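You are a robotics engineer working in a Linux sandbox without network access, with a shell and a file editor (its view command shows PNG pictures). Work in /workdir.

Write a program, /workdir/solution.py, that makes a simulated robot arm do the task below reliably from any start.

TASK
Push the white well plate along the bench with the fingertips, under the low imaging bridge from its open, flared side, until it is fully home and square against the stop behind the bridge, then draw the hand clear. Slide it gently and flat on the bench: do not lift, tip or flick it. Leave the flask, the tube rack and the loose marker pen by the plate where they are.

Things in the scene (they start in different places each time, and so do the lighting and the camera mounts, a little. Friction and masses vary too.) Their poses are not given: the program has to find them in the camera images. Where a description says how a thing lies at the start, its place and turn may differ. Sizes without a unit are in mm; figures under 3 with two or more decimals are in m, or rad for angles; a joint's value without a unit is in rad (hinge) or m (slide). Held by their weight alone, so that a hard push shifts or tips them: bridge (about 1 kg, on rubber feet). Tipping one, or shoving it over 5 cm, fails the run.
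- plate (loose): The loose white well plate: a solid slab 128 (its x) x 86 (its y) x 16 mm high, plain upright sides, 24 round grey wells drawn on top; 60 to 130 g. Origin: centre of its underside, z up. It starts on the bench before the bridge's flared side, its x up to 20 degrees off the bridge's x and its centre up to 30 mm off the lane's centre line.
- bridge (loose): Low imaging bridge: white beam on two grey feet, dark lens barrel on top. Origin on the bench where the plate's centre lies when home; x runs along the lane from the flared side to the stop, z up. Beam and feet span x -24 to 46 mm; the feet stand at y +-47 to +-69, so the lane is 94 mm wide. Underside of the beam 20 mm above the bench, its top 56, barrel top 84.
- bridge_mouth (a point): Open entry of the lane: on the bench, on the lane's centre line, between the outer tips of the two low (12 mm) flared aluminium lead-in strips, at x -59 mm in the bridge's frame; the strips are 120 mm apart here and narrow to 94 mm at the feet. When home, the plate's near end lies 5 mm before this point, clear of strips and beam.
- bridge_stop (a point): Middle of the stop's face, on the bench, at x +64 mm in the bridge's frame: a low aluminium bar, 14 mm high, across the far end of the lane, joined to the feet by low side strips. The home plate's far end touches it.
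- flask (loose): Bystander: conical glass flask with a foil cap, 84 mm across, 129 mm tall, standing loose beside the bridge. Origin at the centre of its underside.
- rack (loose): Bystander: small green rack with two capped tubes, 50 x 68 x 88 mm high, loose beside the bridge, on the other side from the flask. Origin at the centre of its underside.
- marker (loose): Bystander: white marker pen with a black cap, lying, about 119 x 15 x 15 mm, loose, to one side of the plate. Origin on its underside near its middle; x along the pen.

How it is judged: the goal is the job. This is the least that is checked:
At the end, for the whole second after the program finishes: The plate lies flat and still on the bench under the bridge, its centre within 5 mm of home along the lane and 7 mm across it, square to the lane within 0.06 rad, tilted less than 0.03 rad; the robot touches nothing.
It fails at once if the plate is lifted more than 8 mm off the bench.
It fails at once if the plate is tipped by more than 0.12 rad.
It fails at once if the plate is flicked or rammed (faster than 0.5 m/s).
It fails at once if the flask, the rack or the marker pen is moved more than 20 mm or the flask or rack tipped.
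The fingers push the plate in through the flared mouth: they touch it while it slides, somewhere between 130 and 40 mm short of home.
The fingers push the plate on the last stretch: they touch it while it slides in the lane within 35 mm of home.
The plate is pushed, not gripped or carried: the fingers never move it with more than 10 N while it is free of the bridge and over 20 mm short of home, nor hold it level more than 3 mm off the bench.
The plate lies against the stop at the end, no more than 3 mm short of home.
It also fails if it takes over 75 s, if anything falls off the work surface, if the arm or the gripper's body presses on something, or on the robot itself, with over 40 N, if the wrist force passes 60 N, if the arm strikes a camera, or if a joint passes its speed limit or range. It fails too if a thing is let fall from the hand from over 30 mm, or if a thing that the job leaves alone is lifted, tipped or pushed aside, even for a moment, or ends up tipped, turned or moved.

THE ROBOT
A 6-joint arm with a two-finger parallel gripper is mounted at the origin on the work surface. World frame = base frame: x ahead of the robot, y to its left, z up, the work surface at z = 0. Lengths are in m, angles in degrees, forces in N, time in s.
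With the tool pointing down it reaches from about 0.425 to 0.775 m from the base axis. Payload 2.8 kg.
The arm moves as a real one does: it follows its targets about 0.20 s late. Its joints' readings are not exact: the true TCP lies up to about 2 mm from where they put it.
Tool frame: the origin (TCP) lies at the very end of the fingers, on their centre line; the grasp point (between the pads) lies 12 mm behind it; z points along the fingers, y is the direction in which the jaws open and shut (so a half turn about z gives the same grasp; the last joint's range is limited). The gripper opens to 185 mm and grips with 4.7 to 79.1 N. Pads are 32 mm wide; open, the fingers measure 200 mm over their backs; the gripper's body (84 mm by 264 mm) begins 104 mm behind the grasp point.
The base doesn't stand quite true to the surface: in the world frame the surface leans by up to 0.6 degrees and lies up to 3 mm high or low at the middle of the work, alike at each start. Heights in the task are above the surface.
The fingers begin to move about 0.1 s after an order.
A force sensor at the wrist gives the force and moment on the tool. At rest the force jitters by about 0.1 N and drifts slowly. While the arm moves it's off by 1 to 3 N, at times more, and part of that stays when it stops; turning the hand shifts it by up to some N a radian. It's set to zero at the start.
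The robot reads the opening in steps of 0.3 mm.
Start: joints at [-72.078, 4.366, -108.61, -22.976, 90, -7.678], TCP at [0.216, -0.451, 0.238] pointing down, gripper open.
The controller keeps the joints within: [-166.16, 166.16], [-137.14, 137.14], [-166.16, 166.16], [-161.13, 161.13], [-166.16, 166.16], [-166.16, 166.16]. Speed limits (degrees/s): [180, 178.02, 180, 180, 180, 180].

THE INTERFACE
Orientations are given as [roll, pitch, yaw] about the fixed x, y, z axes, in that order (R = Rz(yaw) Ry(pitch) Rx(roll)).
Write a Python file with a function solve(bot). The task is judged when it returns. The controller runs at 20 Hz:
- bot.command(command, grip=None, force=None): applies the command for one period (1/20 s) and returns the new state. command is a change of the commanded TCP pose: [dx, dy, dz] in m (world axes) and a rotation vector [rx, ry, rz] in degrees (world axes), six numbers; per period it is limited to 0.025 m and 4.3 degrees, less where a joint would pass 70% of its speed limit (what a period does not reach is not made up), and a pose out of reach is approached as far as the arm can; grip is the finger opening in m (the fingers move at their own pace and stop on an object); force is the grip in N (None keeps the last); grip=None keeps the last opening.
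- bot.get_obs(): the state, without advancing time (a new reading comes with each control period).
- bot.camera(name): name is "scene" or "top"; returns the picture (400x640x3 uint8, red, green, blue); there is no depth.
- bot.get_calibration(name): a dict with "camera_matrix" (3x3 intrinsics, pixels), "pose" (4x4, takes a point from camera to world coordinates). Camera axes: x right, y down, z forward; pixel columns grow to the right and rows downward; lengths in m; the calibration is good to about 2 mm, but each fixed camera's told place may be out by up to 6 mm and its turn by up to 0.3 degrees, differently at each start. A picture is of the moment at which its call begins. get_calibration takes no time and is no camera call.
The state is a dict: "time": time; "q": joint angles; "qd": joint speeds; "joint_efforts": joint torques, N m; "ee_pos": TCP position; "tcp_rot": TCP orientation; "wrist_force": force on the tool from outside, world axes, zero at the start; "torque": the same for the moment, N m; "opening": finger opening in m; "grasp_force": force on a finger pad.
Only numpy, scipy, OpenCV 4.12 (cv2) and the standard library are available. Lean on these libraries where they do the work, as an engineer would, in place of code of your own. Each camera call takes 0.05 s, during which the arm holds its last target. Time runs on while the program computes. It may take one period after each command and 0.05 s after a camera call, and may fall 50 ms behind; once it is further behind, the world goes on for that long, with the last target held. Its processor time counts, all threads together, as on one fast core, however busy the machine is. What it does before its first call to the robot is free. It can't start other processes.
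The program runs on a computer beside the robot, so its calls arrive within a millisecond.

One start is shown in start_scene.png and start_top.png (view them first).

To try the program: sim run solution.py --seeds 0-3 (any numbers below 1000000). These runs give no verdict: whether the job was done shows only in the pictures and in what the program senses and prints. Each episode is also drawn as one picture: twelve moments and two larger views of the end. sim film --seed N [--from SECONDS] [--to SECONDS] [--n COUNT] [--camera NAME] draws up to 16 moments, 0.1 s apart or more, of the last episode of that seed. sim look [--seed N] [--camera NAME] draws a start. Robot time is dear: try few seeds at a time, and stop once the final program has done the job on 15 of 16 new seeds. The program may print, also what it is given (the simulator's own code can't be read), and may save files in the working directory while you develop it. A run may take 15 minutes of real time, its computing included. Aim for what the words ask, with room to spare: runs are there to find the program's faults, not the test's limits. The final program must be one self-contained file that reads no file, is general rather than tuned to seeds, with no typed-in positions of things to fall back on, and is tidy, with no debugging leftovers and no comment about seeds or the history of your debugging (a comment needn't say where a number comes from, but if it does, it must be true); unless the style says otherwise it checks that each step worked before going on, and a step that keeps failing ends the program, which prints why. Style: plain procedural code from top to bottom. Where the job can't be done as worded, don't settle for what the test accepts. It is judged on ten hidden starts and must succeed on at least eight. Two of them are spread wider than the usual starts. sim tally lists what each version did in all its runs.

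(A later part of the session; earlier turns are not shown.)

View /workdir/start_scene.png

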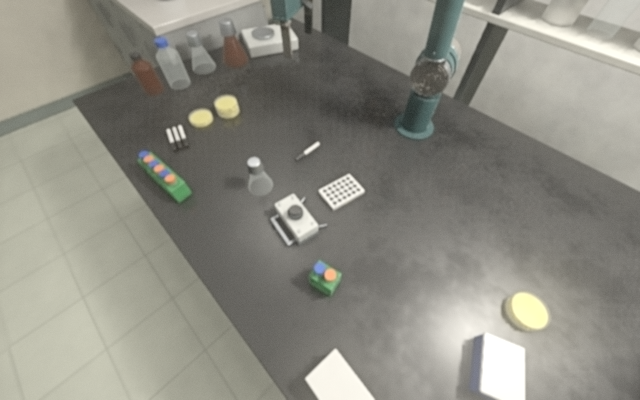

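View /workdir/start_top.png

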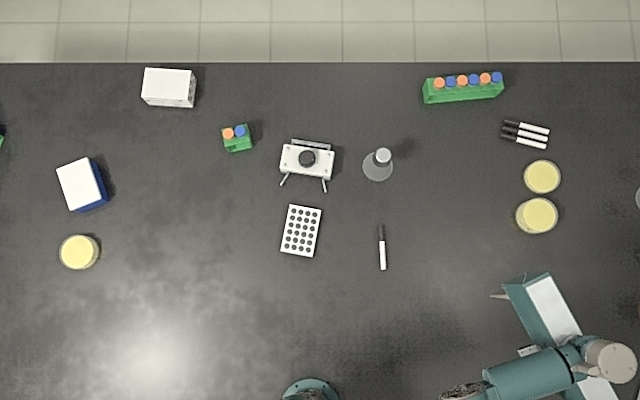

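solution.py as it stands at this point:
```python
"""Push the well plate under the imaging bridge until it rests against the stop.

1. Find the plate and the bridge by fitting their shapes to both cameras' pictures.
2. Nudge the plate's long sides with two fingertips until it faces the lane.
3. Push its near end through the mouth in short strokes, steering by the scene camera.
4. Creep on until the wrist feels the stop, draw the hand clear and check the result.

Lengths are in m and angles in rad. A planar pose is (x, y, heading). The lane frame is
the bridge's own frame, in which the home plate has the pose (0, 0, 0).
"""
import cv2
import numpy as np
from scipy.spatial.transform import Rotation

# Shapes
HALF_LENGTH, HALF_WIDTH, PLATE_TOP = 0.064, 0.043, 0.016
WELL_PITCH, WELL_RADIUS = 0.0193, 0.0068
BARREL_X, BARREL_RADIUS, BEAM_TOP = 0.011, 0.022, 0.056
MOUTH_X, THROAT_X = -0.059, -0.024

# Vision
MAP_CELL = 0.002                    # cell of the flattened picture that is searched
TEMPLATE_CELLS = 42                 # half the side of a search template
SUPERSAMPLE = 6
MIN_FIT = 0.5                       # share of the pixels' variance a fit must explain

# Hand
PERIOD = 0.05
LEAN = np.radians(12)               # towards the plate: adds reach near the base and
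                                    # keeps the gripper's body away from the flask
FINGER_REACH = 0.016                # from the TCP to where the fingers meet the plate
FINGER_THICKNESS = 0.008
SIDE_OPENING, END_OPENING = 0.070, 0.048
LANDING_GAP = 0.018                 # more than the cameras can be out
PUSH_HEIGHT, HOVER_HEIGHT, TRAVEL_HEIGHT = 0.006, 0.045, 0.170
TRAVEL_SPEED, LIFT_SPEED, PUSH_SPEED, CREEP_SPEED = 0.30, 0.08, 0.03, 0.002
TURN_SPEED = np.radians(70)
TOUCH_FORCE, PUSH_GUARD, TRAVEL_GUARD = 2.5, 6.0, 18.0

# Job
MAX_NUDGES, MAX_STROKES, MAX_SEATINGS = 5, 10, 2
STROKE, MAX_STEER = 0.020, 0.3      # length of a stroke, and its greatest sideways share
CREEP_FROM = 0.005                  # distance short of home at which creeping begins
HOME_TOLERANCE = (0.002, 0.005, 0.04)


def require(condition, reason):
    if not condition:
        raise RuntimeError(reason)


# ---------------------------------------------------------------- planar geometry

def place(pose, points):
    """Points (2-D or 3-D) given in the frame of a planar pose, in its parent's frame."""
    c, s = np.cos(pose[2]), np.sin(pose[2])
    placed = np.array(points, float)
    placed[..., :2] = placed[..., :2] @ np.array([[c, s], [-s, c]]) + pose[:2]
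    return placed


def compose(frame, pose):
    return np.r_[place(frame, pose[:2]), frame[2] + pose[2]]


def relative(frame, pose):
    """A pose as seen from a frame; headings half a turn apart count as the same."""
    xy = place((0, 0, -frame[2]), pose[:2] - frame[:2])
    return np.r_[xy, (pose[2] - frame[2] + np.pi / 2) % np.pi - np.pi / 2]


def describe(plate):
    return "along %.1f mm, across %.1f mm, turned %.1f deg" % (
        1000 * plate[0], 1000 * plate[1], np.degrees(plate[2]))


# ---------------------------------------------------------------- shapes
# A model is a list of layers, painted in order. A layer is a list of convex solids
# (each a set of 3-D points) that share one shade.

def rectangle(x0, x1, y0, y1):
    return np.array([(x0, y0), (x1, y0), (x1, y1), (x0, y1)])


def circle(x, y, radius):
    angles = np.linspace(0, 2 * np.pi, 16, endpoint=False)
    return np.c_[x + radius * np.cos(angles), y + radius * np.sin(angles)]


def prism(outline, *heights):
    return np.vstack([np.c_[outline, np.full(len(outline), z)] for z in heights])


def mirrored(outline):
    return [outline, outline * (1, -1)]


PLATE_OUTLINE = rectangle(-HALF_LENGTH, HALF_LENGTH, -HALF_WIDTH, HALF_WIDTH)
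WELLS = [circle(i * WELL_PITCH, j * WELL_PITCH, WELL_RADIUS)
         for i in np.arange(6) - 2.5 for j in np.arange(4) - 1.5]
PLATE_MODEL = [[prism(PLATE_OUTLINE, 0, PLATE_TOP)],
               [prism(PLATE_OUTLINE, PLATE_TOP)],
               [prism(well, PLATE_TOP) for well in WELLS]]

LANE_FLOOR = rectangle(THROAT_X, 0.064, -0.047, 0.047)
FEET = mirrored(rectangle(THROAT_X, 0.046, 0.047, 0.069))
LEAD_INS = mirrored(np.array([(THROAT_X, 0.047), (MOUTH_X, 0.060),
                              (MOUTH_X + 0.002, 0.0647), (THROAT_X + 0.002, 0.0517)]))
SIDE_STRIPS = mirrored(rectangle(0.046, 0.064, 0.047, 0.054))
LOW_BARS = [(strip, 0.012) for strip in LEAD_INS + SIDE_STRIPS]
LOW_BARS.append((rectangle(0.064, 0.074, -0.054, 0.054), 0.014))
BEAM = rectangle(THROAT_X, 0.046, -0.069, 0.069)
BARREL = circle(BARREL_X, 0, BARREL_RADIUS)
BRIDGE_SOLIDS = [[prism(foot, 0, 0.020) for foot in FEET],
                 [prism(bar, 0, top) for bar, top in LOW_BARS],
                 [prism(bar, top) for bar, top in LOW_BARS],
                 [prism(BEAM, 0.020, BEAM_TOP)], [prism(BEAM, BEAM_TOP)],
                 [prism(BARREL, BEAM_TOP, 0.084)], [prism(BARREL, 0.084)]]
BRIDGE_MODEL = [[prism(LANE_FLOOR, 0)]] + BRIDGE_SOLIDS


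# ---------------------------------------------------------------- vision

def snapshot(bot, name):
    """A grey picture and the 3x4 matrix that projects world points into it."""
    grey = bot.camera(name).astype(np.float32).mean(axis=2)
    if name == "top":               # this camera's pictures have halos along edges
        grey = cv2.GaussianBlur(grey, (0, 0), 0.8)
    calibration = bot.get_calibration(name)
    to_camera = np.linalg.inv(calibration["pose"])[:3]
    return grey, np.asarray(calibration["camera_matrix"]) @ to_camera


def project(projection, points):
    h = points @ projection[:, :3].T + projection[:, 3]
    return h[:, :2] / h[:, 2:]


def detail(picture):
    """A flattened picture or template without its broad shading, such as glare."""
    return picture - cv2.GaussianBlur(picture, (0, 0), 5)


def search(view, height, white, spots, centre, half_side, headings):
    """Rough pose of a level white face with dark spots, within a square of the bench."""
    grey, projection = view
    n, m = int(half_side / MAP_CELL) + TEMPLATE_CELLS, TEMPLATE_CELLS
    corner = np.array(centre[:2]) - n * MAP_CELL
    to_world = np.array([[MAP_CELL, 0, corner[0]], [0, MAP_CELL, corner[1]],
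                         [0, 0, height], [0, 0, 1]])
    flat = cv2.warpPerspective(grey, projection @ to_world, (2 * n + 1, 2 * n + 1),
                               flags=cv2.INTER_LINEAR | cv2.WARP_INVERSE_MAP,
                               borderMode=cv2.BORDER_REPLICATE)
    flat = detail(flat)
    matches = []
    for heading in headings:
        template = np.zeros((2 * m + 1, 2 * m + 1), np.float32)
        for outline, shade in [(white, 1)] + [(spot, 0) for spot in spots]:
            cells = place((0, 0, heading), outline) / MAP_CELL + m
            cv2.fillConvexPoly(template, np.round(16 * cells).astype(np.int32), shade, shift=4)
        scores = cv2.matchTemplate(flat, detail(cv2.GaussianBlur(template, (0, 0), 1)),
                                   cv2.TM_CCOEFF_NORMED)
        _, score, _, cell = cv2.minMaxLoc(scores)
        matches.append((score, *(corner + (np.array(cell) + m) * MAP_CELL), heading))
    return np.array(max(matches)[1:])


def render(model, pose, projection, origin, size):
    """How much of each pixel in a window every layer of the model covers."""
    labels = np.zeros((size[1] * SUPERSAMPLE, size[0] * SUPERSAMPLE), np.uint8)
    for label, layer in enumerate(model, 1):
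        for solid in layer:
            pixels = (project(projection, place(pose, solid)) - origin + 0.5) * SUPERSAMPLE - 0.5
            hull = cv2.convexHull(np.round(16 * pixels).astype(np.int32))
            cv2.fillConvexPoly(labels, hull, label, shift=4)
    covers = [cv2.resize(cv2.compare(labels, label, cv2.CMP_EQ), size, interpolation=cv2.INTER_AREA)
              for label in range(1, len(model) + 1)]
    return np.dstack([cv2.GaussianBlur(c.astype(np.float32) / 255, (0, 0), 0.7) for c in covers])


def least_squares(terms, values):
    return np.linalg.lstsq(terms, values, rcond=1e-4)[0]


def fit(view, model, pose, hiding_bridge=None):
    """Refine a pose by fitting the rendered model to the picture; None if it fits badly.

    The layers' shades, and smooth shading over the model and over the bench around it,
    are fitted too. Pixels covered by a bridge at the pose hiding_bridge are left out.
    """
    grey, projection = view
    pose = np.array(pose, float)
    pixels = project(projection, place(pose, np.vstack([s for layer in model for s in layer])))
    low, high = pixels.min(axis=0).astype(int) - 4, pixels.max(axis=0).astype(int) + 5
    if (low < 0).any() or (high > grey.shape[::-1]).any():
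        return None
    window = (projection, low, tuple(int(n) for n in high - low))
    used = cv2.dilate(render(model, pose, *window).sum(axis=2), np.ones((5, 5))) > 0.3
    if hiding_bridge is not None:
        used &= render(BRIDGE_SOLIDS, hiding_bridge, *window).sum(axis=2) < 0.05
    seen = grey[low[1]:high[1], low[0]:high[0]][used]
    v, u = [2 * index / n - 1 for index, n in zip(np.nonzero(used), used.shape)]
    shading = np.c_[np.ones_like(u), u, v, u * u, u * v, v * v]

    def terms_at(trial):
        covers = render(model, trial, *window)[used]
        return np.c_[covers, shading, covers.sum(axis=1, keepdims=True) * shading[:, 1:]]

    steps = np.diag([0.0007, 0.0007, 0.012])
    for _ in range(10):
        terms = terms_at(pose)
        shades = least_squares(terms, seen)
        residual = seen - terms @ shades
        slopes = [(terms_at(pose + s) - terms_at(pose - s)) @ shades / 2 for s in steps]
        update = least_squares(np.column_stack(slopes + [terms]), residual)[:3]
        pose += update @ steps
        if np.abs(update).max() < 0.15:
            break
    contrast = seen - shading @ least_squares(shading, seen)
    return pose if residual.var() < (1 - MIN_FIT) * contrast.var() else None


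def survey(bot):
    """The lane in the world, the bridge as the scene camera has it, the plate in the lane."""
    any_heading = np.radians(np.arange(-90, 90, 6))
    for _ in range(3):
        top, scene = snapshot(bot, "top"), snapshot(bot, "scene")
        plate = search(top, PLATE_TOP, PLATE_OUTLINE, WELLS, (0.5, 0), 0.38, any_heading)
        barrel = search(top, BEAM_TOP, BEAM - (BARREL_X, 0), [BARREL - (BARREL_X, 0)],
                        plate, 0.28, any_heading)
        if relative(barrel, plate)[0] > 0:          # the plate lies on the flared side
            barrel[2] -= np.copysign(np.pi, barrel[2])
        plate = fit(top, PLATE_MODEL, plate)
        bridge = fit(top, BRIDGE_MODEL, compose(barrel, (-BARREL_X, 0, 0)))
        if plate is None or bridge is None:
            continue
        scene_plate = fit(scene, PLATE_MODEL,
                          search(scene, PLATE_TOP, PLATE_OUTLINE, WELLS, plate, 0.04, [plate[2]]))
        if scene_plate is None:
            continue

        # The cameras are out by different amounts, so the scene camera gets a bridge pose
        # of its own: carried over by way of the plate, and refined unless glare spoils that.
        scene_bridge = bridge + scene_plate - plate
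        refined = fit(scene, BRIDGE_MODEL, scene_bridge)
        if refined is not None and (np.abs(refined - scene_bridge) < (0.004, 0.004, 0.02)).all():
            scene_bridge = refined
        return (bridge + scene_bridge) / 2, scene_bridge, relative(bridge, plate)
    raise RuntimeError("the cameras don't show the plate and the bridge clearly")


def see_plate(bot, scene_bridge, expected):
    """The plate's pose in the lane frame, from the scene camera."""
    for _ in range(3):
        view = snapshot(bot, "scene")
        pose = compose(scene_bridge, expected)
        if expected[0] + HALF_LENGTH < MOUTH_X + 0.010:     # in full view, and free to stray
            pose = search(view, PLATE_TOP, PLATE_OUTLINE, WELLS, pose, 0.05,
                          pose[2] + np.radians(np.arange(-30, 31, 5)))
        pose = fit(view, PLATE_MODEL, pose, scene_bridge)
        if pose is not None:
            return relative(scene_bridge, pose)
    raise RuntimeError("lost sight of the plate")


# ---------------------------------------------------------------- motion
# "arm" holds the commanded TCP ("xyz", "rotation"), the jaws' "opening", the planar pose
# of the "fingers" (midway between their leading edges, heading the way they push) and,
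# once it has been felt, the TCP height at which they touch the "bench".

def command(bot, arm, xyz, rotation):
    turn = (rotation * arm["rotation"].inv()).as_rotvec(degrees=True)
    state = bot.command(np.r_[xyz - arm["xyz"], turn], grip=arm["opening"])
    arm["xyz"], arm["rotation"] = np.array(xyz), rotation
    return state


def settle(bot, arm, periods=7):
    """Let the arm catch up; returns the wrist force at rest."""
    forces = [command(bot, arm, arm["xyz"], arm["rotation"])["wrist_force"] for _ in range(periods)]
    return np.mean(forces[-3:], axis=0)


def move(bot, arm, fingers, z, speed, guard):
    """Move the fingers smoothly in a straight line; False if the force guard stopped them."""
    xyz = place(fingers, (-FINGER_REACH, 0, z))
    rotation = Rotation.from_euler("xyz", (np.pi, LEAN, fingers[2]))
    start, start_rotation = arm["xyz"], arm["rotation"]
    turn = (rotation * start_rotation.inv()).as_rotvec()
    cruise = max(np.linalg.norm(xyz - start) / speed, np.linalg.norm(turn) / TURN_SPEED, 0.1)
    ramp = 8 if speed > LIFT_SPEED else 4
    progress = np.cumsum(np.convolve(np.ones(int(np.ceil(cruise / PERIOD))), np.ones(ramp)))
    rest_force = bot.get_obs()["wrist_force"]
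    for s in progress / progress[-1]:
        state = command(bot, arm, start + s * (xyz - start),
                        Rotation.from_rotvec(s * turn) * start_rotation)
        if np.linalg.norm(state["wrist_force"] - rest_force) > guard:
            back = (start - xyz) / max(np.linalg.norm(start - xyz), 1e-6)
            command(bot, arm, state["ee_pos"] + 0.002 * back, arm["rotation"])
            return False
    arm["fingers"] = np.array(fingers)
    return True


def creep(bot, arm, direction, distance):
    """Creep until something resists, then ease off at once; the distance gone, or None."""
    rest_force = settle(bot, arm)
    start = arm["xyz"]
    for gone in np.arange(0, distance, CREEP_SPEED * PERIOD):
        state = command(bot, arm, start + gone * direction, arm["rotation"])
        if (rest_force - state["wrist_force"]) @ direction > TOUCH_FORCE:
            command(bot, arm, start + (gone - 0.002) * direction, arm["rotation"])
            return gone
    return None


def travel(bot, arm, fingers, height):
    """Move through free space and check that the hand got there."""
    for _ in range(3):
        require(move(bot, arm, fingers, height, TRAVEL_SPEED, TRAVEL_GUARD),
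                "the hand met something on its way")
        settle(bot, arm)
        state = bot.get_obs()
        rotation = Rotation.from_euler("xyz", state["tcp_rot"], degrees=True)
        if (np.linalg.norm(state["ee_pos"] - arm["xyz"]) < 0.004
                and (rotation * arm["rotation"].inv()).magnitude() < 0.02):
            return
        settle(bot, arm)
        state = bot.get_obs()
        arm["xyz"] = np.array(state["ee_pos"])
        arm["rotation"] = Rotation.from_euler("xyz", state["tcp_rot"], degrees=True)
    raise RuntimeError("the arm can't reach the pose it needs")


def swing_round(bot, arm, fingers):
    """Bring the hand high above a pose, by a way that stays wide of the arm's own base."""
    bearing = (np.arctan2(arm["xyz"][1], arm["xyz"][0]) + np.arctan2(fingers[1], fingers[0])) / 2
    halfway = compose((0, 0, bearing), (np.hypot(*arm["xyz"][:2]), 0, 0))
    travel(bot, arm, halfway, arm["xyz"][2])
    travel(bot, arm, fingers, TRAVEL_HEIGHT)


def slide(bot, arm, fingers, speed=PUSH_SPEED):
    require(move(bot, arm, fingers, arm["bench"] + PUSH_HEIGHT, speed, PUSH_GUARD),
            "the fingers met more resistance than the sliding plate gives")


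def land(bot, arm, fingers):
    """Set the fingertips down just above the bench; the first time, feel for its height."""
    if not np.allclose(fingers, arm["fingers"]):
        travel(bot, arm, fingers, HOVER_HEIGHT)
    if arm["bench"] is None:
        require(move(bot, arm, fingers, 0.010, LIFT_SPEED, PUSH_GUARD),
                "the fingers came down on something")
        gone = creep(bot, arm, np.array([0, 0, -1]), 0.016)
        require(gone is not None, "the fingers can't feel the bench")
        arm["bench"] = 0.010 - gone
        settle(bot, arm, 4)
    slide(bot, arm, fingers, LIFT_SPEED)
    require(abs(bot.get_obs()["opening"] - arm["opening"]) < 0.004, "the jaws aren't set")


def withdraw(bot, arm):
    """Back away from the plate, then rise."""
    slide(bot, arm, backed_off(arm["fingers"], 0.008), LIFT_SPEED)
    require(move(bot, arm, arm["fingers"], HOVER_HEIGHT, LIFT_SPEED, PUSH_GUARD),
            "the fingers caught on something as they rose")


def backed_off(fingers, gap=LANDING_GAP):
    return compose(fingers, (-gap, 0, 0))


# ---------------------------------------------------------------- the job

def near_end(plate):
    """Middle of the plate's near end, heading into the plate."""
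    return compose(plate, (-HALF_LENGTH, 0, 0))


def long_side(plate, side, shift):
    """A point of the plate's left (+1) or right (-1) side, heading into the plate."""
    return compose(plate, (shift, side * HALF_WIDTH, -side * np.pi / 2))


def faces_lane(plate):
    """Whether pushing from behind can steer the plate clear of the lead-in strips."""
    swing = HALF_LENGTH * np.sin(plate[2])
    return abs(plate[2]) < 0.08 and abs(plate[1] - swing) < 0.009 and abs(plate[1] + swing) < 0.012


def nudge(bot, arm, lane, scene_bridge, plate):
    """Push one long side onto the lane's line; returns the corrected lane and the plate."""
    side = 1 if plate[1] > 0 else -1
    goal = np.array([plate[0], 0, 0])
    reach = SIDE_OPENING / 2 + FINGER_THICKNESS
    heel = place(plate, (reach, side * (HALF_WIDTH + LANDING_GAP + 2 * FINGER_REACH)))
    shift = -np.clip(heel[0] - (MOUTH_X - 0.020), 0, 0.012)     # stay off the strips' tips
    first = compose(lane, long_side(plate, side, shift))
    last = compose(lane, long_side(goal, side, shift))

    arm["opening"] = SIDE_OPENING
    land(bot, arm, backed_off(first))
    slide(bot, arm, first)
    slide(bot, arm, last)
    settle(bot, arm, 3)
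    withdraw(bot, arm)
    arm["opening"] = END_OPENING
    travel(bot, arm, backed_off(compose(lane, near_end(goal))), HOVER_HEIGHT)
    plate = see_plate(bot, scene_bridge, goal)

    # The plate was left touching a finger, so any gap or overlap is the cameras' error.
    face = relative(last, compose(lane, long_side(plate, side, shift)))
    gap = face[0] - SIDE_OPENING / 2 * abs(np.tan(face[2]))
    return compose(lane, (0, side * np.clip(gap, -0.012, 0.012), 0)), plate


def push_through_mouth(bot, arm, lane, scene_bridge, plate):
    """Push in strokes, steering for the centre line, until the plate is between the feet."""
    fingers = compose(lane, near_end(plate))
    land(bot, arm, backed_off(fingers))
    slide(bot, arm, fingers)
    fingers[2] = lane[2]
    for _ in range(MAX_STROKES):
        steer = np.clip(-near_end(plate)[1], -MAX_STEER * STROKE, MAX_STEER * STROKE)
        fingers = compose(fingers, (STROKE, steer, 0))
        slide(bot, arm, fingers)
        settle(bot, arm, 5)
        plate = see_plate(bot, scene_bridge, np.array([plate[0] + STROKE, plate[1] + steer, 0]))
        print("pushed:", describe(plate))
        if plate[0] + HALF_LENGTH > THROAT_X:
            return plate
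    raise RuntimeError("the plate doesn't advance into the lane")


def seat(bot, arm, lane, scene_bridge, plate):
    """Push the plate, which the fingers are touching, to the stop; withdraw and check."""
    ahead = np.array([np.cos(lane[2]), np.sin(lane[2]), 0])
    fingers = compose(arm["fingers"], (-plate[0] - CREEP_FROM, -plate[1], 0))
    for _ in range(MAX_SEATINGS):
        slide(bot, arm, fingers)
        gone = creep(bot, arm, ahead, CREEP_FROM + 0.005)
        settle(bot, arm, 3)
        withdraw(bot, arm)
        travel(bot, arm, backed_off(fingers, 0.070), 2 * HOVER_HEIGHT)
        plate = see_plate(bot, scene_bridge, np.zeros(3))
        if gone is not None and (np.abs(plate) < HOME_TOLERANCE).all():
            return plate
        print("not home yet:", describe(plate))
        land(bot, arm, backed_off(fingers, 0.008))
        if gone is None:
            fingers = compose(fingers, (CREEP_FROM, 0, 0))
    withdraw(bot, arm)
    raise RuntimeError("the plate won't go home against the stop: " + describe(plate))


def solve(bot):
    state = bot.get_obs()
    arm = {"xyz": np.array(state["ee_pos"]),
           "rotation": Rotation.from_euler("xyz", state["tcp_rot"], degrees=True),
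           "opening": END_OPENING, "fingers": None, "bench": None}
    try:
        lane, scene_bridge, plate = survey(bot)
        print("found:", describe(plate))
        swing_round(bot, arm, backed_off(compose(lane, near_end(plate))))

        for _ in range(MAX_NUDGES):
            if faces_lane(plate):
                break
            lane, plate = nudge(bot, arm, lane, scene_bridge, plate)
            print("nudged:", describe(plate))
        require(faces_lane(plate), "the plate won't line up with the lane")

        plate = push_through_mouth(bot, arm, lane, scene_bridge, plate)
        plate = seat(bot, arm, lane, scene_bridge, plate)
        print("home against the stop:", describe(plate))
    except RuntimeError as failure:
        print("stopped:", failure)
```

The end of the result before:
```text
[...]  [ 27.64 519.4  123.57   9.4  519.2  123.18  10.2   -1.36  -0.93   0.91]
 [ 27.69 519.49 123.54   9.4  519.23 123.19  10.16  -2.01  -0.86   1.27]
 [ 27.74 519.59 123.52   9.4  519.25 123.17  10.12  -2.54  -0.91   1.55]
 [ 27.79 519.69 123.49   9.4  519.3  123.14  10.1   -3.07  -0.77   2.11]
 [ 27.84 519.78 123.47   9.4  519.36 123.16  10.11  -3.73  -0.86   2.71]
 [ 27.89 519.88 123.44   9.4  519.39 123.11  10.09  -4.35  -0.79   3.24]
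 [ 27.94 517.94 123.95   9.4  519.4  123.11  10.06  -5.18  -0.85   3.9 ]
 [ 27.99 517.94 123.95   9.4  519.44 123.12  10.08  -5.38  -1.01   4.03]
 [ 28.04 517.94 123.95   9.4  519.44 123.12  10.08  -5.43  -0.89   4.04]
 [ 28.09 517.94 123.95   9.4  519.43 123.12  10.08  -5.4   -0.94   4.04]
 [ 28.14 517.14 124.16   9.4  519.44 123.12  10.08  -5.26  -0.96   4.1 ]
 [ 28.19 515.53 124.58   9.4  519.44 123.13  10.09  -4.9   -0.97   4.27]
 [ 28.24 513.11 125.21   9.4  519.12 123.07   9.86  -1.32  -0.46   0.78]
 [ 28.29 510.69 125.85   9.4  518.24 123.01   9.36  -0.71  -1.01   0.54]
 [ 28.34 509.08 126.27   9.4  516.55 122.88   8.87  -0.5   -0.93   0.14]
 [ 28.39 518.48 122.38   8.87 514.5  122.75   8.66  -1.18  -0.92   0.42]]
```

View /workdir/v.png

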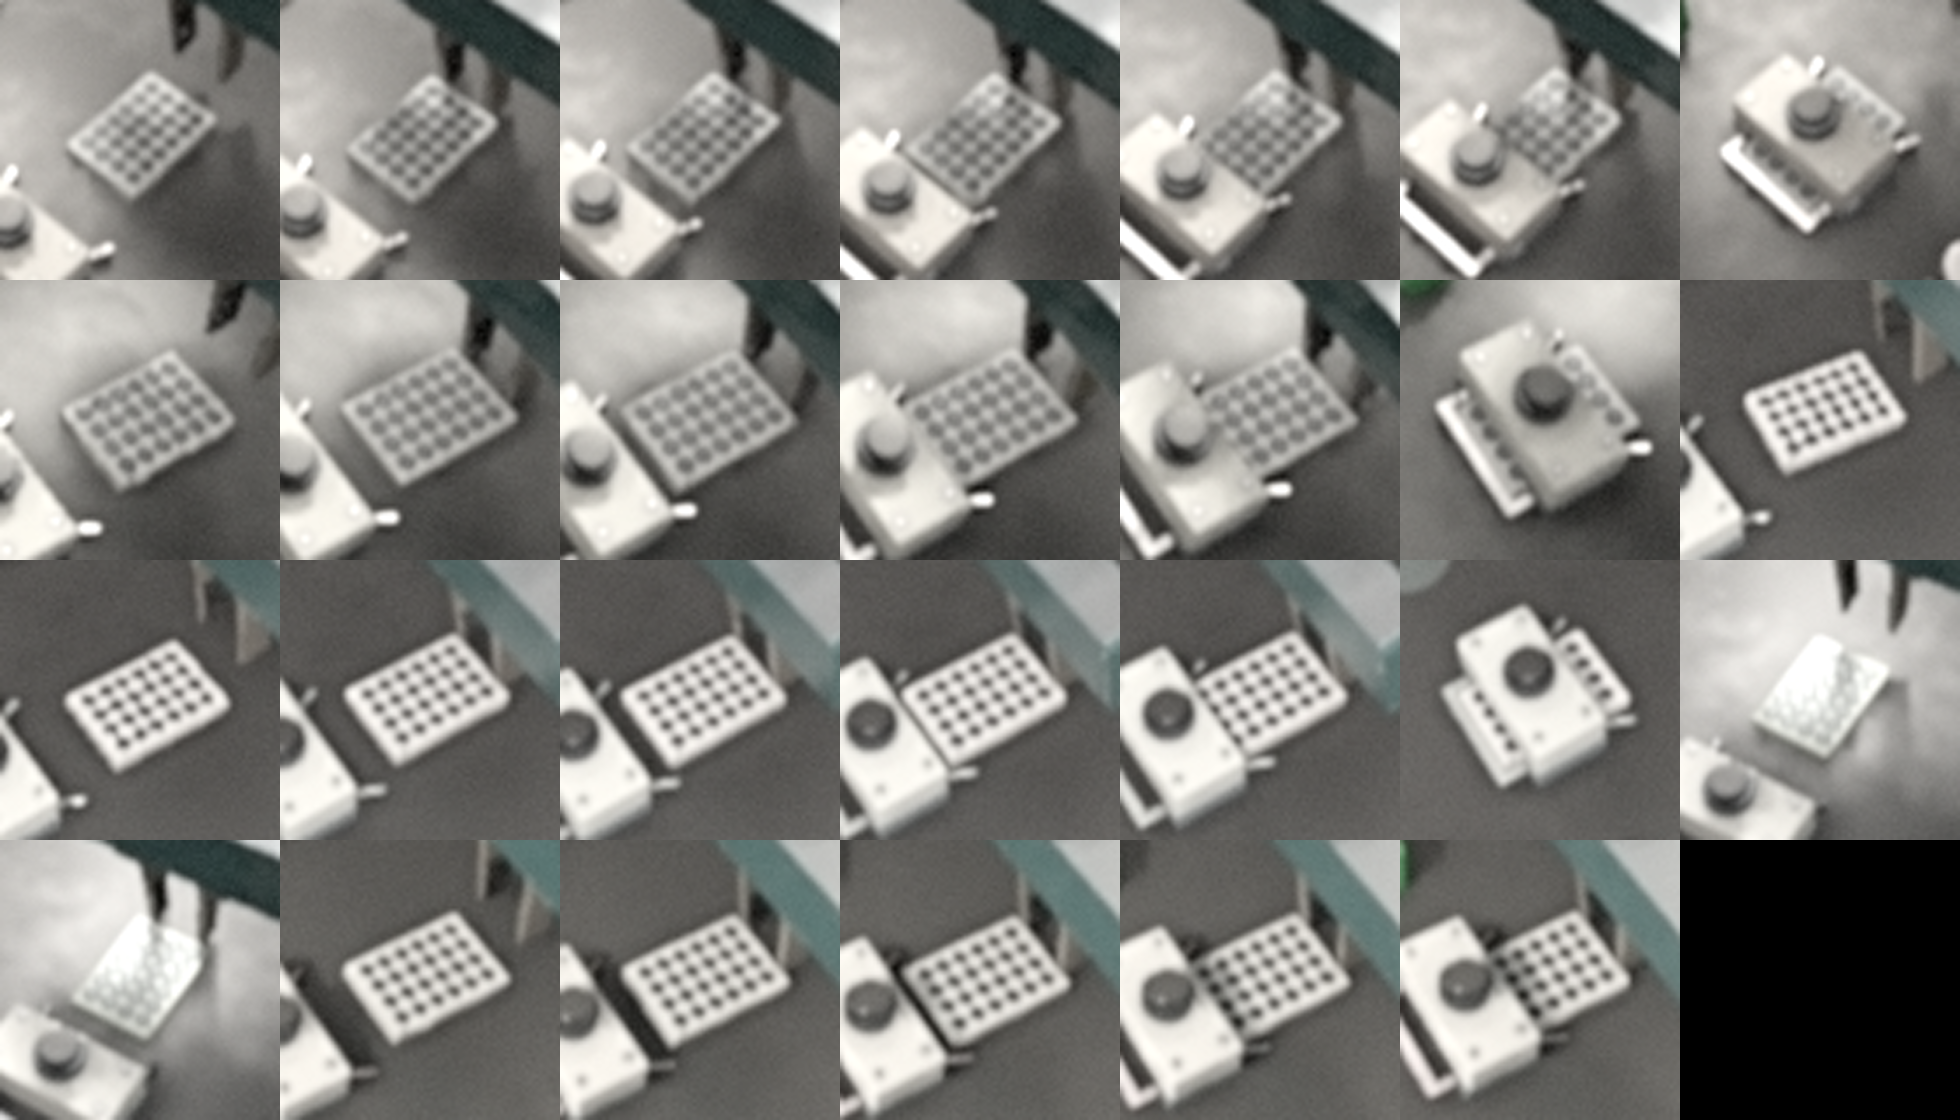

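```bash
cd /workdir; python3 - <<'E'
s=open('solution.py').read()
def rep(a,b):
    global s
    assert s.count(a)==1,a
    s=s.replace(a,b)
rep("MIN_FIT = 0.5 ","MIN_FIT = 0.7 ")
rep("FINGER_REACH = 0.016","FINGER_REACH = 0.018")
rep('''TRAVEL_SPEED, LIFT_SPEED, PUSH_SPEED, CREEP_SPEED = 0.30, 0.08, 0.03, 0.002
''','''TRAVEL_SPEED, LIFT_SPEED, PUSH_SPEED, CREEP_SPEED = 0.30, 0.08, 0.03, 0.0025
''')
rep('''TOUCH_FORCE, PUSH_GUARD, TRAVEL_GUARD = 2.5, 6.0, 18.0
''','''TOUCH_FORCE, PUSH_GUARD, TRAVEL_GUARD = 2.5, 6.0, 18.0
RELEASE = 0.004                     # retreat that takes the load off a contact
''')
rep('''CREEP_FROM = 0.005                  # distance short of home at which creeping begins
HOME_TOLERANCE = (0.002, 0.005, 0.04)
''','''SEEN_MARGIN = 0.007                 # distance short of home at which creeping begins
UNSEEN_MARGIN = 0.016               # the same, if the strokes couldn't be watched
HOME_SHORT, HOME_ACROSS, HOME_TURN = 0.002, 0.005, 0.04
''')
rep('''4. Creep on until the wrist feels the stop, draw the hand clear and check the result.
''','''4. Creep on until the wrist feels the stop, draw the hand clear and check the result.

Glare can blind the scene camera. Then the hand steps aside for the top camera, and the
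strokes rely on the plate following the fingers.
''')
s=s[:s.index("def survey(bot)")]+'''def survey(bot):
    """The lane in the world, the bridge as each camera has it, and the plate in the lane."""
    any_heading = np.radians(np.arange(-90, 90, 6))
    for _ in range(3):
        top, scene = snapshot(bot, "top"), snapshot(bot, "scene")
        plate = search(top, PLATE_TOP, PLATE_OUTLINE, WELLS, (0.5, 0), 0.38, any_heading)
        barrel = search(top, BEAM_TOP, BEAM - (BARREL_X, 0), [BARREL - (BARREL_X, 0)],
                        plate, 0.28, any_heading)
        if relative(barrel, plate)[0] > 0:          # the plate lies on the flared side
            barrel[2] -= np.copysign(np.pi, barrel[2])
        plate = fit(top, PLATE_MODEL, plate)
        bridge = fit(top, BRIDGE_MODEL, compose(barrel, (-BARREL_X, 0, 0)))
        if plate is not None and bridge is not None:
            break
    else:
        raise RuntimeError("the top camera doesn't show the plate and the bridge clearly")

    # The cameras are out by different amounts, so the scene camera gets a bridge pose of
    # its own: carried over by way of the plate, and refined unless glare spoils that.
    bridges = {"top": bridge}
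    scene_plate = fit(scene, PLATE_MODEL,
                      search(scene, PLATE_TOP, PLATE_OUTLINE, WELLS, plate, 0.04, [plate[2]]))
    if scene_plate is not None:
        carried = bridge + scene_plate - plate
        refined = fit(scene, BRIDGE_MODEL, carried)
        agree = refined is not None and (np.abs(refined - carried) < (0.004, 0.004, 0.02)).all()
        bridges["scene"] = refined if agree else carried
    return np.mean(list(bridges.values()), axis=0), bridges, relative(bridge, plate)


def see_plate(bot, name, bridges, expected):
    """The plate's pose in the lane frame from one camera; None if it can't be made out."""
    if name not in bridges:
        return None
    view = snapshot(bot, name)
    pose = compose(bridges[name], expected)
    if expected[0] + HALF_LENGTH < MOUTH_X + 0.015:         # in full view, and free to stray
        pose = search(view, PLATE_TOP, PLATE_OUTLINE, WELLS, pose, 0.05,
                      pose[2] + np.radians(np.arange(-30, 31, 5)))
    pose = fit(view, PLATE_MODEL, pose, bridges[name])
    return None if pose is None else relative(bridges[name], pose)


# ---------------------------------------------------------------- motion
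# "arm" holds the commanded TCP ("xyz", "rotation"), the jaws' "opening" and, once it has
# been felt, the TCP height at which the fingers touch the "bench". A "fingers" pose is
# planar: midway between the fingers' leading edges, heading the way they push.

def measured_pose(bot):
    state = bot.get_obs()
    return np.array(state["ee_pos"]), Rotation.from_euler("xyz", state["tcp_rot"], degrees=True)


def fingers_now(arm):
    tcp = np.r_[arm["xyz"][:2], arm["rotation"].as_euler("xyz")[2]]
    return compose(tcp, (FINGER_REACH, 0, 0))


def backed_off(fingers, gap=LANDING_GAP):
    return compose(fingers, (-gap, 0, 0))


def command(bot, arm, xyz, rotation):
    turn = (rotation * arm["rotation"].inv()).as_rotvec(degrees=True)
    state = bot.command(np.r_[xyz - arm["xyz"], turn], grip=arm["opening"])
    arm["xyz"], arm["rotation"] = np.array(xyz), rotation
    return state


def settle(bot, arm, periods=7):
    """Let the arm catch up; returns the wrist force at rest."""
    forces = [command(bot, arm, arm["xyz"], arm["rotation"])["wrist_force"] for _ in range(periods)]
    return np.mean(forces[-3:], axis=0)


def move(bot, arm, fingers, z, speed, guard):
    """Move the fingers smoothly in a straight line; False if the force guard stopped them."""
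    xyz = place(fingers, (-FINGER_REACH, 0, z))
    rotation = Rotation.from_euler("xyz", (np.pi, LEAN, fingers[2]))
    start, start_rotation = arm["xyz"], arm["rotation"]
    length = max(np.linalg.norm(xyz - start), 1e-6)
    turn = (rotation * start_rotation.inv()).as_rotvec()
    cruise = max(length / speed, np.linalg.norm(turn) / TURN_SPEED)
    ramp = 8 if speed > LIFT_SPEED else 4
    progress = np.cumsum(np.convolve(np.ones(int(np.ceil(cruise / PERIOD))), np.ones(ramp)))
    rest_force = bot.get_obs()["wrist_force"]
    for s in progress / progress[-1]:
        state = command(bot, arm, start + s * (xyz - start),
                        Rotation.from_rotvec(s * turn) * start_rotation)
        if np.linalg.norm(state["wrist_force"] - rest_force) > guard:
            command(bot, arm, state["ee_pos"] + RELEASE * (start - xyz) / length, arm["rotation"])
            settle(bot, arm)
            return False
    return True


def creep(bot, arm, direction, distance):
    """Creep until something resists or the distance is used up, then ease off by RELEASE.

    Returns whether something resisted.
    """
    rest_force = settle(bot, arm)
    felt = False
    for _ in range(int(distance / (CREEP_SPEED * PERIOD))):
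        state = command(bot, arm, arm["xyz"] + CREEP_SPEED * PERIOD * direction, arm["rotation"])
        felt = (rest_force - state["wrist_force"]) @ direction > TOUCH_FORCE
        if felt:
            break
    command(bot, arm, arm["xyz"] - RELEASE * direction, arm["rotation"])
    settle(bot, arm)
    return felt


def fly(bot, arm, fingers, z):
    require(move(bot, arm, fingers, z, TRAVEL_SPEED, TRAVEL_GUARD),
            "the hand met something on its way")


def travel(bot, arm, fingers, z):
    """Move through free space, stop, and check that the hand got there."""
    for _ in range(3):
        fly(bot, arm, fingers, z)
        settle(bot, arm)
        xyz, rotation = measured_pose(bot)
        if (np.linalg.norm(xyz - arm["xyz"]) < 0.005
                and (rotation * arm["rotation"].inv()).magnitude() < 0.02):
            return
        settle(bot, arm)
        arm["xyz"], arm["rotation"] = measured_pose(bot)
    raise RuntimeError("the arm can't reach the pose it needs")


def swing_round(bot, arm, fingers):
    """Bring the hand high above a pose, by a way that stays wide of the arm's own base."""
    bearing = (np.arctan2(arm["xyz"][1], arm["xyz"][0]) + np.arctan2(fingers[1], fingers[0])) / 2
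    fly(bot, arm, compose((0, 0, bearing), (np.hypot(*arm["xyz"][:2]), 0, 0)), arm["xyz"][2])
    fly(bot, arm, fingers, TRAVEL_HEIGHT)


def slide(bot, arm, fingers, speed=PUSH_SPEED):
    require(move(bot, arm, fingers, arm["bench"] + PUSH_HEIGHT, speed, PUSH_GUARD),
            "the fingers met more resistance than the sliding plate gives")


def land(bot, arm, fingers):
    """Set the fingertips down just above the bench; the first time, feel for its height."""
    travel(bot, arm, fingers, HOVER_HEIGHT)
    if arm["bench"] is None:
        require(move(bot, arm, fingers, 0.011, LIFT_SPEED, PUSH_GUARD),
                "the fingers came down on something")
        require(creep(bot, arm, np.array([0, 0, -1]), 0.016), "the fingers can't feel the bench")
        arm["bench"] = arm["xyz"][2] - RELEASE
    slide(bot, arm, fingers, LIFT_SPEED)
    require(abs(bot.get_obs()["opening"] - arm["opening"]) < 0.004, "the jaws aren't set")


def withdraw(bot, arm):
    """Back away from the plate, then rise."""
    fingers = backed_off(fingers_now(arm), 0.008)
    slide(bot, arm, fingers, LIFT_SPEED)
    require(move(bot, arm, fingers, HOVER_HEIGHT, LIFT_SPEED, PUSH_GUARD),
            "the fingers caught on something as they rose")


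def look(bot, arm, bridges, expected):
    """The plate's pose in the lane frame, measured with the hand raised behind it."""
    plate = see_plate(bot, "scene", bridges, expected)
    if plate is not None:
        return plate
    fingers = fingers_now(arm)
    fly(bot, arm, fingers, TRAVEL_HEIGHT)
    travel(bot, arm, compose((0, 0, -0.7), fingers), TRAVEL_HEIGHT)
    for _ in range(3):
        plate = see_plate(bot, "top", bridges, expected)
        if plate is not None:
            fly(bot, arm, fingers, TRAVEL_HEIGHT)
            return plate
    raise RuntimeError("neither camera can make out the plate")


# ---------------------------------------------------------------- the job

'''+s[s.index("def near_end(plate)"):s.index("def push_through_mouth")]+'''def push_through_mouth(bot, arm, lane, bridges, plate):
    """Push in strokes, steering for the centre line, until the plate is between the feet.

    Returns the plate's pose and the margin to allow for how well that is known.
    """
    fingers = compose(lane, near_end(plate))
    land(bot, arm, backed_off(fingers))
    slide(bot, arm, fingers)
    fingers[2] = lane[2]
    watching = True
    for stroke in range(MAX_STROKES):
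        across = near_end(plate)[1]
        steer = np.clip(-across, -MAX_STEER * STROKE, MAX_STEER * STROKE)
        fingers = compose(fingers, (STROKE, steer, 0))
        slide(bot, arm, fingers)
        plate = np.array([plate[0] + STROKE, across + steer, 0])
        if watching:
            settle(bot, arm, 5)
            seen = see_plate(bot, "scene", bridges, plate)
            if seen is not None:
                plate = seen
                print("pushed:", describe(plate))
            elif stroke == 0:
                watching = False
                print("pushing on unseen: the scene camera can't make out the plate")
        if plate[0] + HALF_LENGTH > THROAT_X:
            return plate, SEEN_MARGIN if watching else UNSEEN_MARGIN
    raise RuntimeError("the plate doesn't advance into the lane")


def seat(bot, arm, lane, bridges, plate, margin):
    """Push the plate, which the fingers are touching, to the stop; withdraw and check."""
    ahead = np.array([np.cos(lane[2]), np.sin(lane[2]), 0])
    touching = fingers_now(arm)
    for attempt in range(MAX_SEATINGS):
        if attempt > 0:
            land(bot, arm, backed_off(touching, 2 * margin))
        nearly_home = compose(touching, (-plate[0] - margin, 0, 0))
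        if move(bot, arm, nearly_home, arm["bench"] + PUSH_HEIGHT, PUSH_SPEED, PUSH_GUARD):
            felt = creep(bot, arm, ahead, 2 * margin)
        else:
            felt = False
        touching = compose(fingers_now(arm), (RELEASE, 0, 0))
        withdraw(bot, arm)
        travel(bot, arm, backed_off(touching, 0.080), 2 * HOVER_HEIGHT)
        plate = look(bot, arm, bridges, np.zeros(3))
        if (felt and plate[0] > -HOME_SHORT
                and abs(plate[1]) < HOME_ACROSS and abs(plate[2]) < HOME_TURN):
            return plate
        print("not seated yet:", describe(plate))
        margin = SEEN_MARGIN
    raise RuntimeError("the plate won't go home against the stop")


def solve(bot):
    xyz, rotation = measured_pose(bot)
    arm = {"xyz": xyz, "rotation": rotation, "opening": END_OPENING, "bench": None}
    try:
        lane, bridges, plate = survey(bot)
        print("found:", describe(plate))
        swing_round(bot, arm, backed_off(compose(lane, near_end(plate))))

        for _ in range(MAX_NUDGES):
            if faces_lane(plate):
                break
            lane, plate = nudge(bot, arm, lane, bridges, plate)
            print("nudged:", describe(plate))
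        require(faces_lane(plate), "the plate won't line up with the lane")

        plate, margin = push_through_mouth(bot, arm, lane, bridges, plate)
        plate = seat(bot, arm, lane, bridges, plate, margin)
        print("home against the stop:", describe(plate))
    except RuntimeError as failure:
        print("stopped:", failure)
        if arm["xyz"][2] < HOVER_HEIGHT:
            move(bot, arm, fingers_now(arm), HOVER_HEIGHT, LIFT_SPEED, PUSH_GUARD)
'''
rep("def nudge(bot, arm, lane, scene_bridge, plate)","def nudge(bot, arm, lane, bridges, plate)")
rep("see_plate(bot, scene_bridge, goal)","look(bot, arm, bridges, goal)")
rep("gap = face[0] - SIDE_OPENING / 2 * abs","gap = face[0] - spread * abs")
rep("    reach = SIDE_OPENING / 2 + FINGER_THICKNESS\n    heel = place(plate, (reach,","    spread = SIDE_OPENING / 2 + FINGER_THICKNESS\n    heel = place(plate, (spread,")
rep("MAX_NUDGES, MAX_STROKES, MAX_SEATINGS = 5,","MAX_NUDGES, MAX_STROKES, MAX_SEATINGS = 4,")
open('solution.py','w').write(s)
E
cat > mk.sh <<'E'
cat solution.py > dev.py
cat >> dev.py <<'X'

_solve=solve;_command=command;_creep=creep;_nudge=nudge;_survey=survey;LOG=[];G={}
def command(bot,arm,xyz,rot):
    s=_command(bot,arm,xyz,rot);G['arm']=arm
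    LOG.append(np.r_[s['time'],xyz,s['ee_pos'],s['wrist_force'],s['q']]);return s
def creep(bot,arm,d,dist):
    p=arm['xyz'];g=_creep(bot,arm,d,dist);G.setdefault('c',[]).append((len(LOG),d,g,(arm['xyz']-p)@d+RELEASE));return g
def nudge(bot,arm,lane,sb,p):
    l,p=_nudge(bot,arm,lane,sb,p);print('   lane shift %.1f t=%.1f'%(1e3*relative(lane,l)[1],bot.get_obs()['time']));return l,p
def survey(bot):
    r=_survey(bot);G['b']=r[1]['top'];print('lane',np.round(r[0]*(1e3,1e3,57.3)),'top-scene',np.round((G['b']-r[1].get('scene',np.nan))*(1e3,1e3,57.3),1));return r
def solve(bot):
    import os
    _solve(bot);L=np.array(LOG);arm=G['arm']
    for n,d,g,x in G.get('c',[]):
        f=-(L[n-16:n,7:10]@d);print('creep',g,round(x*1e3,1),np.round(f-f[0],1)[4:])
    print('T %.1f q3min %.0f |q6| %.0f'%(L[-1,0],L[:,12].min(),abs(L[:,15]).max()),'bench',arm['bench'])
    np.save('d/log_%d.npy'%os.getpid(),L)
    move(bot,arm,fingers_now(arm),.2,.3,30);move(bot,arm,np.array([.3,-.42,0]),.24,.3,30);settle(bot,arm)
    v=snapshot(bot,'top');b=fit(v,BRIDGE_MODEL[:3]+PLATE_MODEL+BRIDGE_MODEL[3:],G['b']);p=fit(v,PLATE_MODEL,G['b'],G['b'])
    if b is not None and p is not None:print('TOP bridge moved',describe(relative(G['b'],b)),'| plate',describe(relative(G['b'],p)))
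X
E
sh mk.sh; sim run dev.py --seeds 129,107,139,159,111 | grep -v -e drawn -e pushed
```

```text
seed 129: ran (41.46 s, 0.51 s of it while the program computed)
  peaks (forces smoothed over 0.04 s; joint_speed as a share of its limit): {'wrist_N': 5.11, 'joint_speed': 0.41}
  printed:
    lane [607.   6.  14.] top-scene [-3.3  7.5  0.6]
    found: along -161.6 mm, across 18.2 mm, turned -5.9 deg
       lane shift 0.4 t=17.9
    nudged: along -161.7 mm, across -0.6 mm, turned -0.4 deg
    pushing on unseen: the scene camera can't make out the plate
    home against the stop: along 1.2 mm, across 0.2 mm, turned -0.4 deg
    creep True 7.6 [-0.   0.8  1.9  3.1  4.8  4.9  2.   0.1  0.   0.2 -0.1 -0. ]
    creep True 19.9 [ 0.7  1.3  2.1  2.9  3.8  3.7  3.7  0.  -0.5 -0.2 -0.3 -0.2]
    T 37.1 q3min -146 |q6| 74 bench 0.003374999999999989
    TOP bridge moved along 0.0 mm, across -0.1 mm, turned 0.0 deg | plate along 0.4 mm, across -0.0 mm, turned 0.0 deg
seed 107: ran (34.39 s, 0.39 s of it while the program computed)
  peaks (forces smoothed over 0.04 s; joint_speed as a share of its limit): {'wrist_N': 5.45, 'joint_speed': 0.4}
  printed:
    lane [609.  44.   8.] top-scene [-4.3 -6.9  0.2]
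    found: along -168.9 mm, across -25.0 mm, turned 19.4 deg
       lane shift 6.1 t=14.1
    nudged: along -169.1 mm, across -4.3 mm, turned 2.4 deg
    home against the stop: along 0.5 mm, across 0.6 mm, turned 0.1 deg
    creep True 6.9 [-0.1  0.3  1.3  2.5  4.3  4.6  0.5 -0.3 -0.3 -0.1 -0.  -0.1]
    creep True 8.5 [ 0.   1.   1.7  2.5  3.5  3.5  3.5 -0.5 -0.8 -0.3 -0.4 -0.4]
    T 29.8 q3min -148 |q6| 130 bench 0.00412499999999999
    TOP bridge moved along 0.5 mm, across 0.3 mm, turned -0.3 deg | plate along 1.3 mm, across 1.0 mm, turned 0.1 deg
seed 139: ran (34.38 s, 0.38 s of it while the program computed)
  peaks (forces smoothed over 0.04 s; joint_speed as a share of its limit): {'wrist_N': 6.25, 'joint_speed': 0.41}
  printed:
    lane [600. 102. -15.] top-scene [ 5.1 -3.5  0.5]
    found: along -156.3 mm, across -24.2 mm, turned -11.0 deg
       lane shift 3.2 t=15.1
    nudged: along -158.5 mm, across -3.0 mm, turned 0.3 deg
    home against the stop: along -1.2 mm, across 1.3 mm, turned 0.4 deg
    creep True 7.8 [ 0.1  0.8  2.   3.4  5.   5.1  2.3 -0.1 -0.1 -0.1  0.1  0.1]
    creep True 6.0 [ 1.   1.7  2.4  3.3  4.1  4.1  4.2  0.8 -0.3 -0.1 -0.1 -0.4]
    T 29.4 q3min -141 |q6| 67 bench 0.003249999999999989
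    TOP bridge moved along 0.1 mm, across 0.5 mm, turned -0.3 deg | plate along 0.2 mm, across 1.2 mm, turned -0.3 deg
seed 159: ran (40.78 s, 0.48 s of it while the program computed)
  peaks (forces smoothed over 0.04 s; joint_speed as a share of its limit): {'wrist_N': 6.06, 'joint_speed': 0.41}
  printed:
    lane [611.  97.  -7.] top-scene [-5.4  1.2  0.3]
    found: along -154.9 mm, across -5.9 mm, turned 16.2 deg
       lane shift 5.4 t=14.6
    nudged: along -160.3 mm, across -1.2 mm, turned 5.8 deg
       lane shift -0.0 t=21.6
    nudged: along -161.0 mm, across 1.6 mm, turned 2.2 deg
    home against the stop: along -1.4 mm, across 1.4 mm, turned 0.5 deg
    creep True 7.6 [ 0.1  0.9  1.9  3.3  5.   5.4  1.7 -0.3 -0.5 -0.2 -0.  -0.2]
    creep True 5.4 [ 0.2  0.8  1.5  2.4  3.3  3.3  3.2 -0.8 -1.  -0.8 -0.6 -0.7]
    T 35.9 q3min -142 |q6| 96 bench 0.003374999999999989
    TOP bridge moved along 0.0 mm, across 0.7 mm, turned -0.5 deg | plate along 0.1 mm, across 2.4 mm, turned 0.4 deg
seed 111: ran (37.47 s, 0.47 s of it while the program computed)
  peaks (forces smoothed over 0.04 s; joint_speed as a share of its limit): {'wrist_N': 6.45, 'joint_speed': 0.4}
  printed:
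    lane [627.  10.   5.] top-scene [ 3.8 -8.7  0. ]
    found: along -161.3 mm, across -22.8 mm, turned 18.6 deg
       lane shift 3.2 t=14.1
    nudged: along -160.6 mm, across -2.8 mm, turned 0.5 deg
    pushing on unseen: the scene camera can't make out the plate
    home against the stop: along 0.8 mm, across -0.2 mm, turned -0.0 deg
    creep True 6.9 [ 0.1  1.   2.   3.3  5.4  5.5  1.8 -0.4 -0.2 -0.2 -0.3 -0. ]
    creep True 20.0 [ 0.2  0.9  1.5  2.5  3.5  3.7  3.4 -0.7 -1.  -0.3 -0.6 -0.6]
    T 33.0 q3min -142 |q6| 128 bench 0.00412499999999999
    TOP bridge moved along 0.1 mm, across -0.3 mm, turned 0.0 deg | plate along 0.6 mm, across -0.9 mm, turned -0.2 deg
5 run
```

```bash
cd /workdir; python3 - <<'E'
s=open('solution.py').read()
def rep(a,b):
    global s
    assert s.count(a)==1,a
    s=s.replace(a,b)
rep("FINGER_REACH = 0.018","FINGER_REACH = 0.017")
rep('''# "arm" holds the commanded TCP ("xyz", "rotation"), the jaws' "opening" and, once it has
# been felt, the TCP height at which the fingers touch the "bench". A "fingers" pose is
# planar: midway between the fingers' leading edges, heading the way they push.''','''# "arm" holds the commanded TCP ("xyz", "rotation"), the hand's "spin" about its own axis
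# (none or half a turn), the jaws' "opening" and, once it has been felt, the TCP height at
# which the fingers touch the "bench". A "fingers" pose is planar: midway between the
# fingers' leading edges, heading the way they push.''')
rep('''    tcp = np.r_[arm["xyz"][:2], arm["rotation"].as_euler("xyz")[2]]
    return compose(tcp, (FINGER_REACH, 0, 0))''','''    leaning = arm["rotation"].apply((0, 0, -1))
    return compose((*arm["xyz"][:2], bearing(leaning)), (FINGER_REACH, 0, 0))''')
rep('''def describe(''','''def bearing(vector):
    return np.arctan2(vector[1], vector[0])


def describe(''')
rep('''    rotation = Rotation.from_euler("xyz", (np.pi, LEAN, fingers[2]))''','''    rotation = Rotation.from_euler("zyz", (arm["spin"], np.pi + LEAN, fingers[2]))''')
rep('''def fly(bot, arm, fingers, z):
''','''def fly(bot, arm, fingers, z):
    """Move through free space, taking the spin that keeps the last joint near mid-range."""
    arm["spin"] = np.pi if np.cos(fingers[2] - bearing(fingers)) > 0 else 0
''')
rep('"""Move through free space, stop, and check that the hand got there."""','"""Fly to a pose, stop, and check that the hand got there."""')
rep('''    bearing = (np.arctan2(arm["xyz"][1], arm["xyz"][0]) + np.arctan2(fingers[1], fingers[0])) / 2
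    fly(bot, arm, compose((0, 0, bearing), (''','''    halfway = (bearing(arm["xyz"]) + bearing(fingers)) / 2
    fly(bot, arm, compose((0, 0, halfway), (''')
rep('''"rotation": rotation, "opening": END''','''"rotation": rotation, "spin": np.pi, "opening": END''')
open('solution.py','w').write(s)
from scipy.spatial.transform import Rotation as R
import numpy as np
print((R.from_euler('zyz',(np.pi,np.pi+.2,.5))*R.from_euler('xyz',(np.pi,.2,.5)).inv()).magnitude())
E
sh mk.sh; cp dev.py stress.py; cat >> stress.py <<'E'
_dev=solve
def solve(bot):
    xyz,rot=measured_pose(bot);arm={"xyz":xyz,"rotation":rot,"spin":np.pi,"opening":SIDE_OPENING,"bench":None}
    lane,br,p=_survey(bot);side=-np.sign(p[1])
    goal=np.array([p[0]+.004,np.sign(p[1])*.045,np.sign(p[2])*.55])
    swing_round(bot,arm,backed_off(compose(lane,near_end(p))))
    f=compose(lane,long_side(p,side,0));land(bot,arm,backed_off(f));slide(bot,arm,f);slide(bot,arm,compose(lane,long_side(goal,side,0)));settle(bot,arm);withdraw(bot,arm)
    fly(bot,arm,backed_off(compose(lane,near_end(p))),.2);travel(bot,arm,np.array([.23,-.46,-1.1]),.238);settle(bot,arm);print('t0',bot.get_obs()['time']);LOG.clear();G['c']=[]
    _dev(bot)
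E
sim run stress.py --seeds 106,103,126 | grep -v -e drawn
```

```text
1.9444385364611538e-16
seed 106: ran (48.08 s, 0.83 s of it while the program computed)
  peaks (forces smoothed over 0.04 s; joint_speed as a share of its limit): {'wrist_N': 5.35, 'joint_speed': 0.41}
  printed:
    t0 15.6417
    lane [ 590. -224.   -1.] top-scene [ 2.4  2.8 -0.4]
    found: along -154.1 mm, across -50.5 mm, turned -31.6 deg
       lane shift 3.0 t=29.3
    nudged: along -157.6 mm, across -2.5 mm, turned -0.6 deg
    pushed: along -140.1 mm, across -0.6 mm, turned -0.6 deg
    pushed: along -120.0 mm, across -0.7 mm, turned -0.8 deg
    pushed: along -99.2 mm, across -1.0 mm, turned -0.5 deg
    pushed: along -79.5 mm, across -0.5 mm, turned -0.3 deg
    home against the stop: along 0.0 mm, across -0.8 mm, turned -0.2 deg
    creep True 5.3 [ 0.   0.9  1.6  2.5  3.8  3.9  2.3 -0.3 -0.2  0.3  0.3  0.3]
    creep True 7.3 [ 0.6  1.3  1.9  2.9  3.7  3.9  3.8  0.2 -0.5 -0.1 -0.2 -0.2]
    T 44.3 q3min -138 |q6| 83 bench 0.005749999999999991
    TOP bridge moved along 0.6 mm, across -0.9 mm, turned 0.4 deg | plate along 0.8 mm, across -1.9 mm, turned -0.1 deg
seed 103: ran (49.59 s, 0.79 s of it while the program computed)
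  peaks (forces smoothed over 0.04 s; joint_speed as a share of its limit): {'wrist_N': 5.88, 'joint_speed': 0.4}
  printed:
    t0 15.9333
    lane [ 617. -139.   12.] top-scene [ 3.1 17.3 -0.2]
    found: along -153.9 mm, across -43.9 mm, turned 31.2 deg
       lane shift -4.5 t=30.4
    nudged: along -156.4 mm, across 4.6 mm, turned -0.1 deg
    pushed: along -136.2 mm, across 0.1 mm, turned 0.0 deg
    pushed: along -116.0 mm, across -0.3 mm, turned 0.1 deg
    pushed: along -95.8 mm, across 0.1 mm, turned -0.1 deg
    pushed: along -75.9 mm, across -0.1 mm, turned -0.1 deg
    home against the stop: along 0.4 mm, across 0.0 mm, turned 0.0 deg
    creep True 5.4 [ 0.2  1.1  2.1  3.6  5.1  5.1  3.8  0.2 -0.2 -0.   0.2  0.1]
    creep True 8.5 [ 0.5  1.2  2.1  2.8  3.7  3.8  3.8  0.8 -0.8 -0.6 -0.2 -0.2]
    T 45.6 q3min -136 |q6| 78 bench 0.005624999999999991
    TOP bridge moved along 0.3 mm, across -0.1 mm, turned 0.1 deg | plate along 0.6 mm, across -0.0 mm, turned 0.4 deg
seed 126: ran (53.54 s, 0.74 s of it while the program computed)
  peaks (forces smoothed over 0.04 s; joint_speed as a share of its limit): {'wrist_N': 6.21, 'joint_speed': 0.41}
  printed:
    t0 17.6667
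    lane [616. 213.  17.] top-scene [ 0.9 -9.1  0.3]
    found: along -176.4 mm, across -43.5 mm, turned 31.4 deg
       lane shift -2.4 t=32.8
    nudged: along -181.6 mm, across 3.2 mm, turned 1.0 deg
    pushed: along -162.8 mm, across 1.2 mm, turned 0.1 deg
    pushed: along -142.7 mm, across -1.3 mm, turned -0.2 deg
    pushed: along -122.7 mm, across 0.1 mm, turned -0.0 deg
    pushed: along -102.5 mm, across -0.1 mm, turned -0.0 deg
    pushed: along -82.5 mm, across 0.0 mm, turned 0.0 deg
    home against the stop: along -1.0 mm, across 0.3 mm, turned 0.0 deg
    creep True 6.5 [ 0.   0.1  1.3  3.   4.7  4.6  1.2 -0.3 -0.   0.2  0.2  0. ]
    creep True 6.6 [ 0.5  0.9  1.9  2.7  3.6  3.8  3.2 -0.6 -0.4 -0.4 -0.4 -0.6]
    T 48.6 q3min -141 |q6| 85 bench 0.00449999999999999
    TOP bridge moved along -0.0 mm, across 0.3 mm, turned -0.1 deg | plate along 0.7 mm, across 1.1 mm, turned 0.4 deg
3 run
```

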